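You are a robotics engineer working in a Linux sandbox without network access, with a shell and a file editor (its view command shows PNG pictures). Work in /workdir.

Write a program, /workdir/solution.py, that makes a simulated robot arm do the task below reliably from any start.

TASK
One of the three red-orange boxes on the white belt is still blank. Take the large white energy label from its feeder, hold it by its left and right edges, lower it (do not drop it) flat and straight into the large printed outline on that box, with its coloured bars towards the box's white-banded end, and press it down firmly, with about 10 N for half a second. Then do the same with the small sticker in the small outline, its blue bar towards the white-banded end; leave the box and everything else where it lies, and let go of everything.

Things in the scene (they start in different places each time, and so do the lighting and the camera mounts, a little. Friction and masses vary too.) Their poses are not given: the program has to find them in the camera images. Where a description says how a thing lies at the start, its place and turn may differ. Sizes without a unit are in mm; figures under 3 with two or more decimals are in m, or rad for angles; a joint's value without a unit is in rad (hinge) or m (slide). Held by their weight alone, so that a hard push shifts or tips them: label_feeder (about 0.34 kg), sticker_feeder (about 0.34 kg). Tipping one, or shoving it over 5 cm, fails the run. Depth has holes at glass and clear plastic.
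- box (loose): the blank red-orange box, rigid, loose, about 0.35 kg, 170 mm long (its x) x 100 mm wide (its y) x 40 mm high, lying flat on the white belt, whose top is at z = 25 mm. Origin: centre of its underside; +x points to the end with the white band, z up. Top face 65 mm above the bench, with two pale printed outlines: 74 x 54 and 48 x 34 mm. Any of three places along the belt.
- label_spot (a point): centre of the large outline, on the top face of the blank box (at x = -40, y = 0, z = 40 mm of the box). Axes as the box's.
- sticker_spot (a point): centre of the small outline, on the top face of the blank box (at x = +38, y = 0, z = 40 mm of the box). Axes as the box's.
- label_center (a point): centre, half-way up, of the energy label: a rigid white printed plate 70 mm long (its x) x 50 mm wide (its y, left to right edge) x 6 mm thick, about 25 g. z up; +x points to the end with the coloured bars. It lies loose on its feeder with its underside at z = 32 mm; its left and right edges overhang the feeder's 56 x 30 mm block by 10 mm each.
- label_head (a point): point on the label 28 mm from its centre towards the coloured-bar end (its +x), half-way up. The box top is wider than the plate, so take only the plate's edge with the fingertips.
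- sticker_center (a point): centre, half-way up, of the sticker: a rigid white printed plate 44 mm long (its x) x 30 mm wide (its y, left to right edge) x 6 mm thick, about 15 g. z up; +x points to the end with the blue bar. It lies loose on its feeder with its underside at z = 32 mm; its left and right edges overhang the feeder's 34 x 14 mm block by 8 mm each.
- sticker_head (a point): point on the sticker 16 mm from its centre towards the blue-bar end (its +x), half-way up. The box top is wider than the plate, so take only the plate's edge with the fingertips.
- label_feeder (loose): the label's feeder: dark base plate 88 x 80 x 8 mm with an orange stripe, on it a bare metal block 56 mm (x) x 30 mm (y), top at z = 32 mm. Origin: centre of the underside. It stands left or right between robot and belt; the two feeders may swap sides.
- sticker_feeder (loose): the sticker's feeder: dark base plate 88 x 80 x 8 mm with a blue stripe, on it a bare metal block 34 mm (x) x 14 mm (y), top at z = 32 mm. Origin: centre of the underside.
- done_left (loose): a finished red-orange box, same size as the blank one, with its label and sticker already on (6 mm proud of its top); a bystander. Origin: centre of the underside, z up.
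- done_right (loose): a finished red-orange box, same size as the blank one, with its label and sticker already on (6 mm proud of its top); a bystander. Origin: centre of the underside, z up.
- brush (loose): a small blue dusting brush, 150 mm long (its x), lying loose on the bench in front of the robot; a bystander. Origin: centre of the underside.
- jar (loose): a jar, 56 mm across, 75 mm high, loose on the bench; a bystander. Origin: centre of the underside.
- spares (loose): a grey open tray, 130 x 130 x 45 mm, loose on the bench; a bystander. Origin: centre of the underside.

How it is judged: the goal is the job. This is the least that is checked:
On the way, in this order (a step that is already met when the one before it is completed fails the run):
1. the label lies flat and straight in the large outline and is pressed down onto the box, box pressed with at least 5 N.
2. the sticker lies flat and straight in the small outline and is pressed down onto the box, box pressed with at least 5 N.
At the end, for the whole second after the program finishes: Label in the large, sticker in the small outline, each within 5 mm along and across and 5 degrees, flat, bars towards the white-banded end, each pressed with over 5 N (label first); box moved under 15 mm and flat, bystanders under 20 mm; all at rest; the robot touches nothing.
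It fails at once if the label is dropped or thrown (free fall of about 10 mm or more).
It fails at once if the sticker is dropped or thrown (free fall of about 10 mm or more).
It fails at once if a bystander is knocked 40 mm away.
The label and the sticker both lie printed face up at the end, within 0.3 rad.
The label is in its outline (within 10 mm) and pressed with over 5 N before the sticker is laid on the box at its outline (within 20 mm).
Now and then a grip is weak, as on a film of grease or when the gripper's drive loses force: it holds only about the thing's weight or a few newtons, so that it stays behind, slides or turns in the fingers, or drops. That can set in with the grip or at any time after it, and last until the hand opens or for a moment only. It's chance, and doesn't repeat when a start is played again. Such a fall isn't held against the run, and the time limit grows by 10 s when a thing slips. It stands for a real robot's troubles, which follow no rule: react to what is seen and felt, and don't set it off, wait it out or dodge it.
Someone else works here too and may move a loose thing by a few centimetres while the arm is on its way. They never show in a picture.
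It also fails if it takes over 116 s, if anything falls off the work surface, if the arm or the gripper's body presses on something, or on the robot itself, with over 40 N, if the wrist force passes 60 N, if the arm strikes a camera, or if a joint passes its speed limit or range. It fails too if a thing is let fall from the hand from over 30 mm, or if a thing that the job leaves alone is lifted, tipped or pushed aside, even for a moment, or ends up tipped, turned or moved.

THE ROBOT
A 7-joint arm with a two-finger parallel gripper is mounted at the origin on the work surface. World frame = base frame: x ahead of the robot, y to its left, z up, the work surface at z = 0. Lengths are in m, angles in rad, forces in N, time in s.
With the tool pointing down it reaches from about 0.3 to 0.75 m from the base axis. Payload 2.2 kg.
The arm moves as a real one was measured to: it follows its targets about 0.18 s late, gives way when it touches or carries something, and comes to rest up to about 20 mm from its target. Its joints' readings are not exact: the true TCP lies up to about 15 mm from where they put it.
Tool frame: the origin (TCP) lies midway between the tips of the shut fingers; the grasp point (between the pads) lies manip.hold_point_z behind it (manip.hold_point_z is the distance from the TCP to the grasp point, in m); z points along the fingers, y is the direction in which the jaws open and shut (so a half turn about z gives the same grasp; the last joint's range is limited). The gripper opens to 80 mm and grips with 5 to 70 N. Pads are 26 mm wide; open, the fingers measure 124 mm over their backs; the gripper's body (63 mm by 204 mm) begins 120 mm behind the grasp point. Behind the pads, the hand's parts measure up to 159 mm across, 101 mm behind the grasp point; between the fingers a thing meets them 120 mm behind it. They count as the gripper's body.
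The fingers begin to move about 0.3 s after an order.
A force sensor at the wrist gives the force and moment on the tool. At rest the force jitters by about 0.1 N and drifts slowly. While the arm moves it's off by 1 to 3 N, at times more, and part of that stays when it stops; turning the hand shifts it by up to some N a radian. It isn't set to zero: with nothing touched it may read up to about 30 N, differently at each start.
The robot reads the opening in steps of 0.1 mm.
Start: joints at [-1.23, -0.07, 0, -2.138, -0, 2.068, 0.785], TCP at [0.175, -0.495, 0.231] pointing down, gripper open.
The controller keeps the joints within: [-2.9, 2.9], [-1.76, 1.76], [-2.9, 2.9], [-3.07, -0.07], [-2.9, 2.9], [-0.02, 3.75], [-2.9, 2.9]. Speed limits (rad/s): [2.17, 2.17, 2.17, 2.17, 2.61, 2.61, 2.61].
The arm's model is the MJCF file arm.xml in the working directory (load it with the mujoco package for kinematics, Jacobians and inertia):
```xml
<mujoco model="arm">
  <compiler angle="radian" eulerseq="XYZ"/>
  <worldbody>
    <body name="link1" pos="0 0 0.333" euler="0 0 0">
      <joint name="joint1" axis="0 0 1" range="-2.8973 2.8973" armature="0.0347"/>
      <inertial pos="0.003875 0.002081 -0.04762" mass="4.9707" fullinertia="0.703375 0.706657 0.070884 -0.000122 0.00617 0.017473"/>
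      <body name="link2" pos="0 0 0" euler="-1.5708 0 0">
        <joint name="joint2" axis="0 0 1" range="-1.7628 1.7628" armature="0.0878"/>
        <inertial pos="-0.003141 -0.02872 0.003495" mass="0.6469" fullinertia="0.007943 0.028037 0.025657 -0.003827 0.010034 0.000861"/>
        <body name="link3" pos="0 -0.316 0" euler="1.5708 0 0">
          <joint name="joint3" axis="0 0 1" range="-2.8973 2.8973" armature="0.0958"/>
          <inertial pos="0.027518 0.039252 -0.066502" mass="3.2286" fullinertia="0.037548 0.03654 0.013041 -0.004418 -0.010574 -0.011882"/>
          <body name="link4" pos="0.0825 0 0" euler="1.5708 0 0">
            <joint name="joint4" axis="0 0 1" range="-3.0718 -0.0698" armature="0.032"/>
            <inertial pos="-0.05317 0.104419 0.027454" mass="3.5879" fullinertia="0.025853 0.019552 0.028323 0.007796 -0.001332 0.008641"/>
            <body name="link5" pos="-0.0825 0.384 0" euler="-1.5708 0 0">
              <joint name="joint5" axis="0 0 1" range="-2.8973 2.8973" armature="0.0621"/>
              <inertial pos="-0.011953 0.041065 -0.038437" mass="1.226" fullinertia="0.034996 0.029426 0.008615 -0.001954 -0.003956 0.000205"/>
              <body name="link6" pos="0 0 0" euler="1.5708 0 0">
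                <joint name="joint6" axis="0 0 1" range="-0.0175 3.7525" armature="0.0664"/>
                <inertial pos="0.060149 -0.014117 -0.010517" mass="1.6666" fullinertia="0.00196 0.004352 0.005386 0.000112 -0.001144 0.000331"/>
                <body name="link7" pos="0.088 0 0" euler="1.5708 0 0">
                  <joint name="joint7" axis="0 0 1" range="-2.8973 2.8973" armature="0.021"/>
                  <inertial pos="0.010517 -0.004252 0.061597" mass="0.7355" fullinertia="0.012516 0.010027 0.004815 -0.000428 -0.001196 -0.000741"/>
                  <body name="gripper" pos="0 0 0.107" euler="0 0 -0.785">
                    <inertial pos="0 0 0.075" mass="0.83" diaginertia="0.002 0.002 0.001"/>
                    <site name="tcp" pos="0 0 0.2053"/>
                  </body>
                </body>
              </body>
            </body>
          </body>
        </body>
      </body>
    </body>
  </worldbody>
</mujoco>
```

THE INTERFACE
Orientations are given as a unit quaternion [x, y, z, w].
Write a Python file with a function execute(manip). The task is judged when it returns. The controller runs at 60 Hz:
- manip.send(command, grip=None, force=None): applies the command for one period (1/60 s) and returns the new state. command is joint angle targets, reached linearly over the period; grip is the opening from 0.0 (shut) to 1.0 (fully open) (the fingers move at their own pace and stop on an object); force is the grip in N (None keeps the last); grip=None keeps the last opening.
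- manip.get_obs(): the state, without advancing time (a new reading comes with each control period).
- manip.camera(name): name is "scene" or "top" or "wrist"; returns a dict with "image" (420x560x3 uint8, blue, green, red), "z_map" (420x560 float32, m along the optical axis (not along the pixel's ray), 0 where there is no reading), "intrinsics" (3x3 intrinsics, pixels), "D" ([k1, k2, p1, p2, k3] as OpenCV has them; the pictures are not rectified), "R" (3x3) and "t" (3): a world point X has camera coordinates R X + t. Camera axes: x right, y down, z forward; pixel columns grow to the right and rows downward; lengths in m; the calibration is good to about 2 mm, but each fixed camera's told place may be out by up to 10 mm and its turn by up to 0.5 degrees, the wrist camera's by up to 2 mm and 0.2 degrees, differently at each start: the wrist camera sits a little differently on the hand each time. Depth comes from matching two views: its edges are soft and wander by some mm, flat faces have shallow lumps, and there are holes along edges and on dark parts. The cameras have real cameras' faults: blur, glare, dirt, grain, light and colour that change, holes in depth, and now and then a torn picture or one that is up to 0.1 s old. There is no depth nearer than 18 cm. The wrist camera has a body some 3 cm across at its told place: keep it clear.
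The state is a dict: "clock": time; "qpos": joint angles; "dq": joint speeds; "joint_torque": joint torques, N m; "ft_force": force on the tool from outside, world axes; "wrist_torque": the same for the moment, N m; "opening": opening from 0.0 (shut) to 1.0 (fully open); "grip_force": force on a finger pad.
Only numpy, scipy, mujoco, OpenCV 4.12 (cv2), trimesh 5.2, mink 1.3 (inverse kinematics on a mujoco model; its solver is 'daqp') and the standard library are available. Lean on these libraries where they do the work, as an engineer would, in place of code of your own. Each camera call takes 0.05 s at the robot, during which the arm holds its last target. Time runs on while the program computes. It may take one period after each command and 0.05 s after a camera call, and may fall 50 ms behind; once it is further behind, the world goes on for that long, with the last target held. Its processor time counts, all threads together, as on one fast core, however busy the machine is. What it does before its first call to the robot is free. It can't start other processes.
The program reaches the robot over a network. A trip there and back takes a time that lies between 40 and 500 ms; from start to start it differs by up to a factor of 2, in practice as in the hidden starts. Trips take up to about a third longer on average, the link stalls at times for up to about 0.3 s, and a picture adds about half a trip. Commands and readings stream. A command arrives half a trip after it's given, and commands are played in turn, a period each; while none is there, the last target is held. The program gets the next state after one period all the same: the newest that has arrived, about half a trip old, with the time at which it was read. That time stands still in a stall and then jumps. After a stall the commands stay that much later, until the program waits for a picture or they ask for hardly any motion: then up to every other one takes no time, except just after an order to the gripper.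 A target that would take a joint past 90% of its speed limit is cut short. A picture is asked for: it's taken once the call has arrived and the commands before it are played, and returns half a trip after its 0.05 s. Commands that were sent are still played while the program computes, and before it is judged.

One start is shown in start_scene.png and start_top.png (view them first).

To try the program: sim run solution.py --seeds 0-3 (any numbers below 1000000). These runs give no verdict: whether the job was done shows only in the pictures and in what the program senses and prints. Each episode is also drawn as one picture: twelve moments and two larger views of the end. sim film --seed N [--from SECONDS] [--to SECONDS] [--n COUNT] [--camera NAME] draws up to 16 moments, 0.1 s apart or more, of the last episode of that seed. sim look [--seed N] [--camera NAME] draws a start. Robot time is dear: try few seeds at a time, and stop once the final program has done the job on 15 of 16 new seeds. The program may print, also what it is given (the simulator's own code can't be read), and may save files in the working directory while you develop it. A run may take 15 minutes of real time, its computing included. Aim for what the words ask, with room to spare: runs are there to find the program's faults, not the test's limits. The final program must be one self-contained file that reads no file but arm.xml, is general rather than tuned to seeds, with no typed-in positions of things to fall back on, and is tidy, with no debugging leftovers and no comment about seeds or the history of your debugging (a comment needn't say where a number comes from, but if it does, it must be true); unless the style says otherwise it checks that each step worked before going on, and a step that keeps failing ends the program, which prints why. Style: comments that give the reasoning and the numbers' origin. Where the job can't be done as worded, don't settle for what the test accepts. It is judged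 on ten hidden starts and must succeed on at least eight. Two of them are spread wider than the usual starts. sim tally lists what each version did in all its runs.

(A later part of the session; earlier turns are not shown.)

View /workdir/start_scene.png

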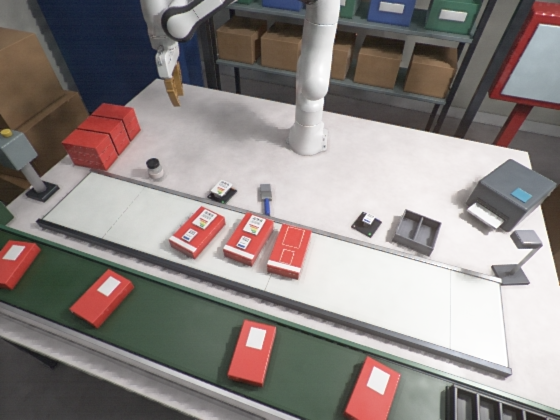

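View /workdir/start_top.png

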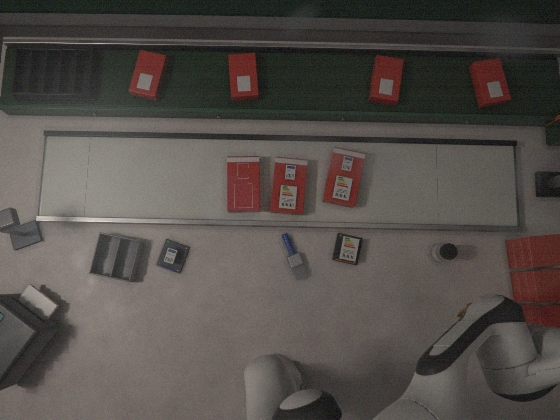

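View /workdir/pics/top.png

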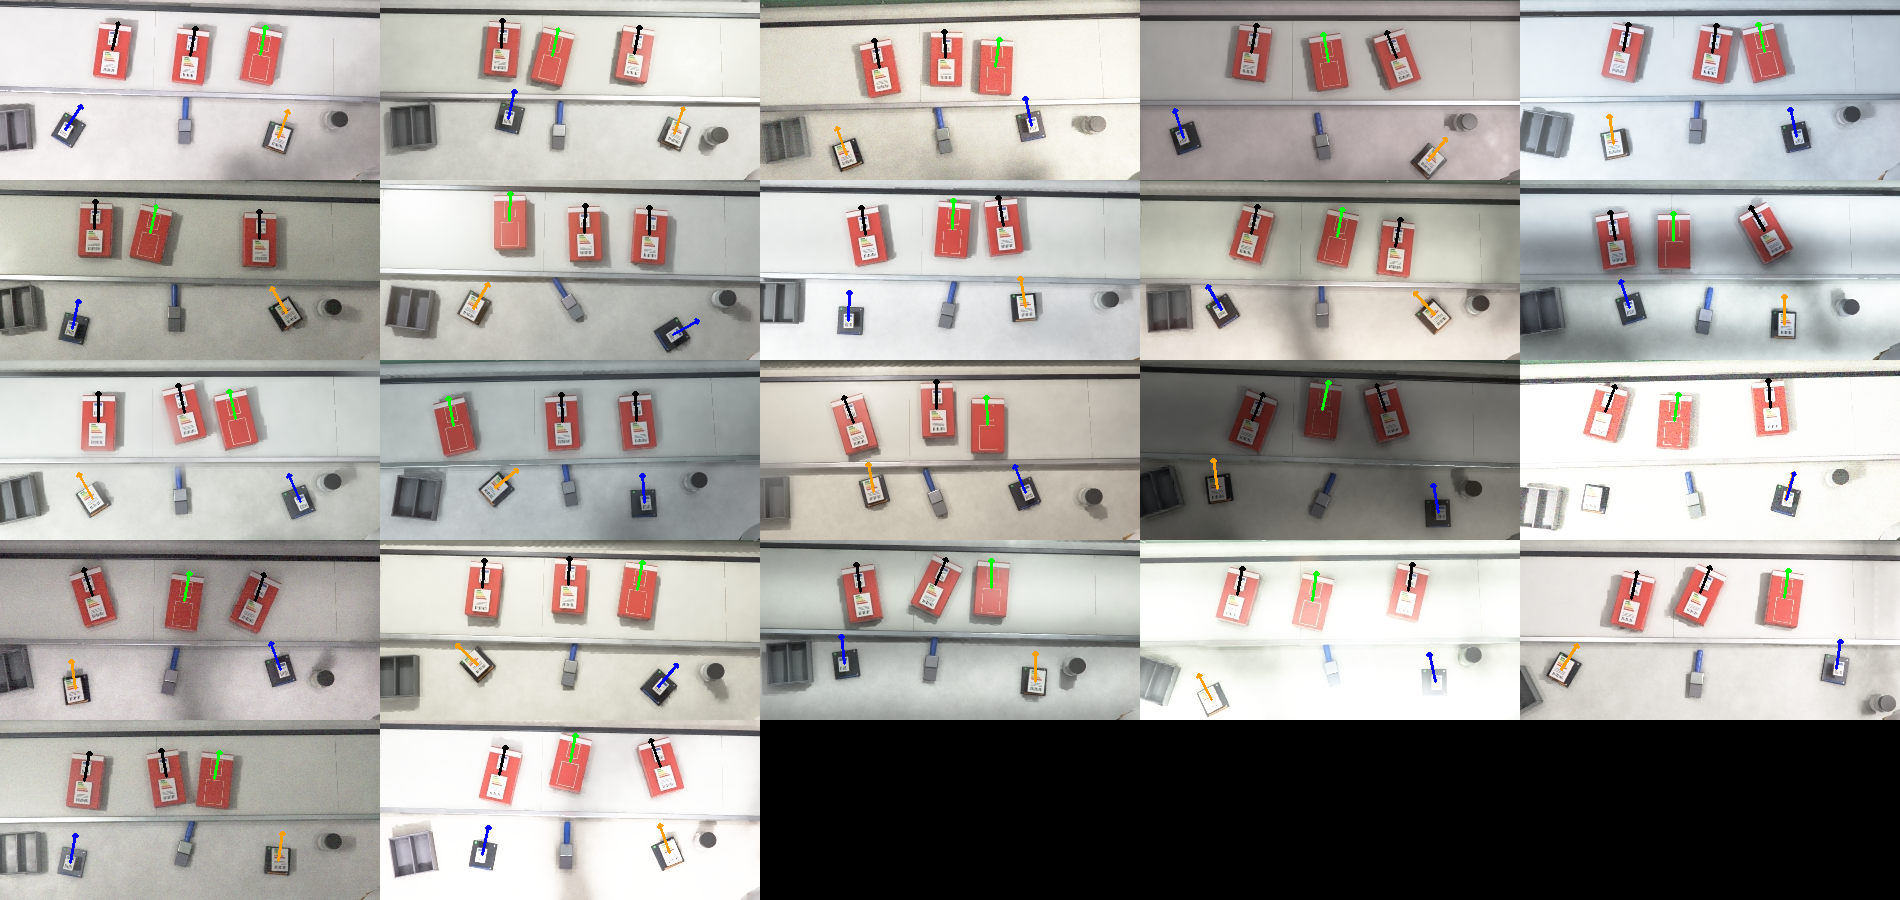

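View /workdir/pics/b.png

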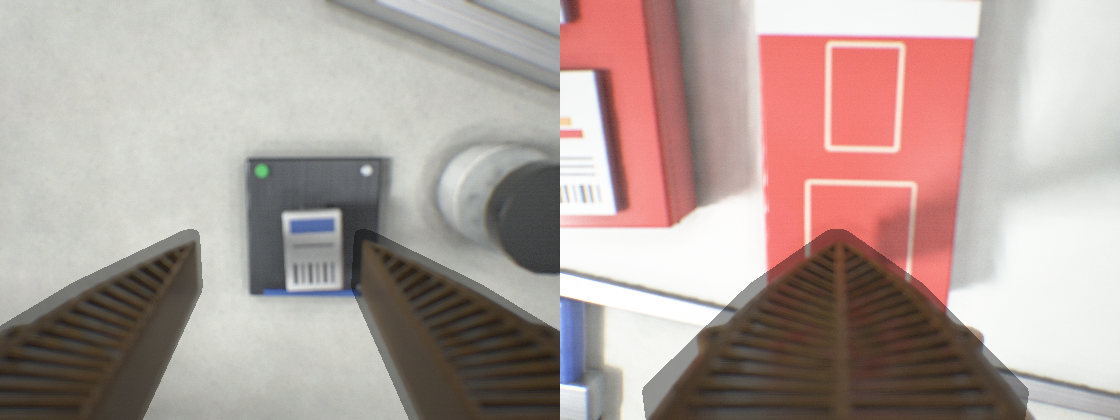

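```bash
cd /workdir; python - <<'E'
s=open('solution.py').read()
s=s.replace('''    yaws = yaws[np.abs(yaws) < np.radians(91)]
    for plate in (LABEL, STICKER):''','''    yaws = yaws[np.abs(yaws) < np.radians(91)]
    misplaced = out_of_reach | (cv2.medianBlur(height, 5) > FEEDER_PLATE_TOP + 0.02)
    for plate in (LABEL, STICKER):''').replace("scores[:, out_of_reach] = -1","scores[:, misplaced] = -1")
open('solution.py','w').write(s)
E
cat > dev/t2.py <<'E'
import sys;sys.path.insert(0,'.')
from solution import *
import pickle,glob,time
np.set_printoptions(precision=4,suppress=True,linewidth=170)
L,P=pickle.load(open('data/p1.pkl','rb'))
class M:
    def get_obs(s):return P[0][2]
A=Arm(M());ims=[]
for n,c,o in P[:6]:
    v=View(c);h=A.forward(o['qpos']);v.hide_fingers(h,o['opening']*.08);th=STICKER if n=='s' else LABEL
    T=v.find(th,pose(*h[:2,3],.038),.07);print(v.score,T[:3,3],np.degrees(yaw_of(T)));d=pattern(th,.0005);im=v.rectify(T,(np.array(d.shape[1::-1])//2+12)*.0005,.0005)[0]
    ims.append(cv2.resize(np.vstack([feature(th,im,.0005)[12:-12,12:-12],feature(th,d,.0005)])*400+40,(320,440)))
cv2.imwrite('pics/a.png',np.hstack(ims))
r=survey(View(pickle.load(open('data/start_660270155.pkl','rb'))['top']));print([(s,T[:2,3]) for s,T in r['label']])
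E
python dev/t2.py
```

View /workdir/pics/a.png

```text
0.8463980145866054 [ 0.339  -0.3927  0.0458] 23.84836228554045
0.8462930496296105 [ 0.3398 -0.391   0.0455] 23.742802367976626
0.868927138755618 [ 0.3399 -0.3897  0.0453] 22.29856857251178
0.9089230728177025 [0.3649 0.268  0.0453] 32.87453996012625
0.8888591207095108 [0.3634 0.2689 0.0449] 32.74092982425964
0.8831405076157132 [0.3625 0.2694 0.0447] 32.85199564957381
[(0.7910677194595337, array([ 0.35, -0.26])), (0.76506108045578, array([0.374, 0.34 ])), (0.4516763687133789, array([0.346, 0.036]))]
[ WARN:0@1.616] global loadsave.cpp:1063 imwrite_ Unsupported depth image for selected encoder is fallbacked to CV_8U.
```

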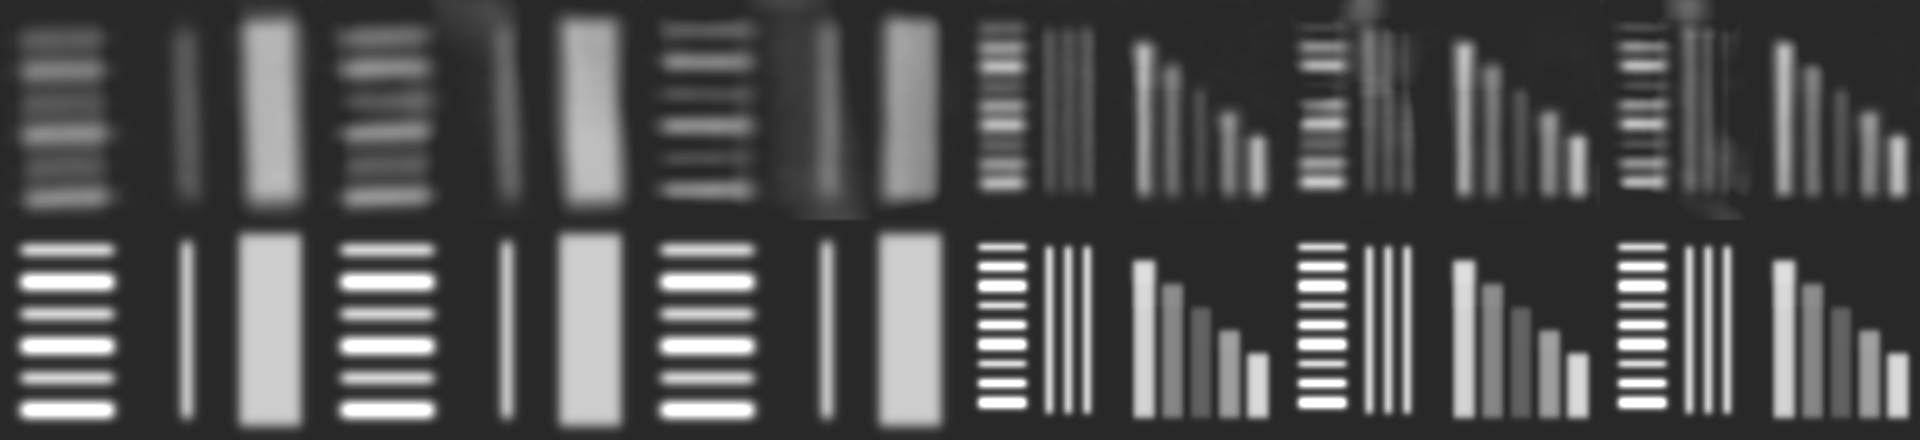

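```bash
cd /workdir; python - <<'E'
s=open('solution.py').read()
s=s.replace('''    return paint(thing.ground, thing.marks, np.array(thing.size) / 2 + margin, step)
''','''    drawn = paint(thing.ground, thing.marks, np.array(thing.size) / 2 + margin, step)
    return blur(drawn, 0.0007 / step)  # As soft as the lens shows it.
''').replace("(40, 40, 40), (90, 90, 90)","(75, 75, 75), (100, 100, 100)").replace("10 - 4 * np.arange(6)","9.9 - 4.1 * np.arange(6)")
s=s.replace('''        found[plate.name] = peaks(scores, yaws, frame, step, 3, 0.08)
    return found''','''        candidates.append(peaks(scores, yaws, frame, step, 3, 0.08))
    # The feeders look alike, so rank them as pairs at two different places.
    pairs = sorted(((a + b, A, B) for a, A in candidates[0] for b, B in candidates[1]
                    if np.linalg.norm(A[:3, 3] - B[:3, 3]) > 0.07), key=lambda pair: -pair[0])
    return boxes, [pair[1] for pair in pairs[:3]], [pair[2] for pair in pairs[:3]]''').replace('''    found = {"box": boxes}
''','').replace('''+ 0.02)
    for plate in''','''+ 0.02)
    candidates = []
    for plate in''')
s=s.replace('''            found = survey(self.arm.camera(camera))
            if len(found["box"]) == 3 and found["label"] and found["sticker"]:
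                self.box, *self.done_boxes = found["box"]
                self.leads = {name: [T for _, T in found[name]] for name in ("label", "sticker")}
''','''            boxes, labels, stickers = survey(self.arm.camera(camera))
            if len(boxes) == 3 and labels:
                self.box, *self.done_boxes = boxes
                self.leads = {LABEL.name: labels, STICKER.name: stickers}
''')
open('solution.py','w').write(s)
E
sed -i '$d' dev/t2.py; python dev/t2.py 2>/dev/null
cat > dev/tail.py <<'E'

import pickle,time,traceback
_execute=execute
REC={'L':[],'P':[],'F':[]}
_find=View.find
def find(self,thing,guess,radius,turn=np.pi,use_depth=True,**k):
    T=_find(self,thing,guess,radius,turn,use_depth,**k)
    REC['F'].append((len(REC['P'])-1,tuple(thing),guess,radius,turn,use_depth,T,getattr(self,'score',0)));return T
View.find=find
_fp=View.fit_print
def fp(self,*a):
    r=_fp(self,*a);self.score=r[0];return r
View.fit_print=fp
_step=Arm.step
def step(self,*a,**k):
    _step(self,*a,**k);REC['L'].append((self.q.copy(),self.state,self.torque.copy(),self.learnt.copy()))
Arm.step=step
class Spy:
    def __init__(s,m):s.m=m;s.send=m.send;s.get_obs=m.get_obs
    def camera(s,n):
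        c=s.m.camera(n);REC['P'].append((n,c,s.m.get_obs()));return c
def execute(manip):
    try:_execute(Spy(manip))
    except Exception:print(traceback.format_exc())
    k=time.time_ns()%10**6;print('rec',k);pickle.dump(REC,open('data/rec_%d.pkl'%k,'wb'))
E
cat > dev/run.sh <<'E'
cd /workdir; cat solution.py dev/tail.py $2 > dev/rec.py; sim run dev/rec.py --seeds $1 | tee dev/last.txt
awk '/^seed [0-9]+: /{s=$2;sub(":","",s)} /^ +rec /{system("mv data/rec_"$2".pkl data/s"s".pkl")}' dev/last.txt
E
cat > dev/show.py <<'E'
import sys;sys.path[:0]=['.','dev']
from solution import *
import pickle
from plot import plot
np.set_printoptions(precision=1,suppress=True,linewidth=170)
R=pickle.load(open('data/s%s.pkl'%sys.argv[1],'rb'));L,P=R['L'],R['P']
class M:
    def get_obs(s):return P[0][2]
A=Arm(M());ims=[p[1]['image'].copy() for p in P]
for i,th,g,r,tu,ud,T,sc in R['F']:
    h=A.forward(P[i][2]['qpos']);v=View(P[i][1])
    print(i,'%.1f'%P[i][2]['clock'],th[0],'%.2f'%sc,*(['None'] if T is None else (T[:3,3]*1e3,'%.2f'%np.degrees(yaw_of(T)),T[:2,2]*1e3,'hand',relative(T,h)[:3,3]*1e3,'%.2f'%np.degrees(yaw_of(relative(T,h))))))
    if T is not None:
        p=cv2.projectPoints(transform(T,np.array([[1,1,0],[1,-1,0],[-1,-1,0],[-1,1,0]])*np.r_[th[1],0]/2),cv2.Rodrigues(v.R)[0],v.t,v.K,v.D)[0]
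        cv2.polylines(ims[i],[(p*16).astype(np.int32)],1,(0,255,0),1,cv2.LINE_AA,4)
ims=[im[:360,100:460].copy() for im in ims]
for i,im in enumerate(ims):cv2.putText(im,'%d %.1f'%(i,P[i][2]['clock']),(5,20),0,.6,(255,0,255),2)
ims+=[ims[0]*0]*(-len(ims)%5);cv2.imwrite('pics/b.png',np.vstack([np.hstack(ims[k:k+5]) for k in range(0,len(ims),5)]))
if len(sys.argv)>2:L=[l for l in L if float(sys.argv[2])<l[1]['clock']<float(sys.argv[3])]
g=lambda k:np.array([l[1][k] for l in L]);t=g('clock');X=np.array([A.forward(q)[:3,3] for q in g('qpos')]);Xr=np.array([A.forward(l[0])[:3,3] for l in L])
plot(t,[('z',np.minimum(np.c_[X[:,2],Xr[:,2]],.2)*1e3),('err',np.clip((X-np.roll(Xr,11,0))*1e3,-6,6)),('F',g('ft_force')-g('ft_force')[0]),('gap,grip',np.c_[g('opening')*80,g('grip_force')])],H=230)
print(np.round(L[-1][3]*100))
E
bash dev/run.sh 0; python dev/show.py 0
```

View /workdir/pics/a.png

View /workdir/pics/b.png

```text
0.9598867192504492 [ 0.3387 -0.3919  0.0458] 21.682562696983226
0.9663477927350415 [ 0.3395 -0.3903  0.0455] 21.863482506204207
0.9233045287555319 [ 0.3398 -0.3896  0.0453] 21.779860631116996
0.9563205353439163 [0.3648 0.2681 0.0453] 32.71646886111193
0.9275181429866884 [0.3634 0.2689 0.0449] 32.74977322925737
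0.9177622590643038 [0.3625 0.2694 0.0447] 32.85362133198681
seed 0: ran (69.0 s, 3.43 s of it while the program computed)
  peaks (forces smoothed over 0.04 s; joint_speed as a share of its limit): {'wrist_N': 3.18, 'joint_speed': 0.62}
  printed:
    [ 10.3 s] fingertips calibrated: -1.0 mm
    [ 16.4 s] bad grip on the label: 46.4 mm, 35.0 N; trying again
    [ 24.6 s] bad grip on the label: 46.4 mm, 35.0 N; trying again
    [ 33.0 s] bad grip on the label: 46.4 mm, 35.0 N; trying again
    [ 41.3 s] bad grip on the label: 46.3 mm, 35.0 N; trying again
    [ 49.6 s] bad grip on the label: 46.4 mm, 35.0 N; trying again
    [ 58.0 s] bad grip on the label: 46.4 mm, 35.0 N; trying again
    [ 66.2 s] bad grip on the label: 46.4 mm, 35.0 N; trying again
    [ 66.2 s] giving up: the label is still not in place and pressed after several tries
    rec 166726
seed 0 drawn, picture: /workdir/pics/film_24_0.png
1 run
1 4.9 label 0.96 [364.1 268.5  45.6] 32.74 [-25.   -7.7] hand [-26.2   0.3  80.2] -2.64
2 6.6 label 0.88 [361.9 270.1  44.6] 33.28 [-27.2  -8.8] hand [ 1.3 -1.4 17. ] -0.68
3 12.2 label 0.88 [362.8 270.7  44.7] 33.31 [-25.6 -11. ] hand [-1.  -0.2 16. ] -0.01
4 18.6 label 0.96 [365.8 268.1  45.5] 33.20 [-24.   -8.2] hand [-19.8   2.6  79.8] 0.16
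5 20.3 label 0.88 [364.  269.3  44.6] 33.69 [-26.5  -8.7] hand [ 1.2 -1.9 16.9] -0.49
6 26.9 label 0.96 [366.8 267.   45.6] 33.45 [-26.2  -7.5] hand [-19.6   2.4  79.8] 0.27
7 28.6 label 0.88 [365.  268.2  44.6] 33.92 [-24.4  -9. ] hand [ 1.  -2.  16.9] -0.48
8 35.4 label 0.96 [367.8 265.8  45.6] 33.70 [-24.5  -8.6] hand [-19.5   2.8  79.8] 0.24
9 37.1 label 0.87 [365.9 267.   44.6] 34.22 [-26.1  -7.4] hand [ 1.  -2.1 17. ] -0.53
10 43.6 label 0.96 [368.8 264.6  45.6] 33.97 [-26.8  -8.9] hand [-19.4   3.   79.8] 0.27
11 45.3 label 0.88 [366.9 265.9  44.7] 34.51 [-24.5  -8.7] hand [ 0.9 -2.1 16.9] -0.54
12 52.0 label 0.96 [369.7 263.5  45.6] 34.27 [-24.9  -7.6] hand [-19.5   3.   79.8] 0.25
13 53.7 label 0.87 [367.9 264.7  44.6] 34.82 [-25.6  -8.3] hand [ 0.9 -2.2 16.9] -0.55
14 60.2 label 0.96 [370.8 262.3  45.6] 34.53 [-26.   -9.8] hand [-19.4   2.9  79.8] 0.30
15 61.9 label 0.87 [368.9 263.5  44.6] 35.09 [-25.1  -9. ] hand [ 0.9 -2.  16.9] -0.56
[[-12.   6.   0.  -5. -22.   4.  -4.]
 [  0.   0.   0.   0.   0.   0.   0.]
 [ -0.   2.   0. -13.  27.   5.   2.]]
```

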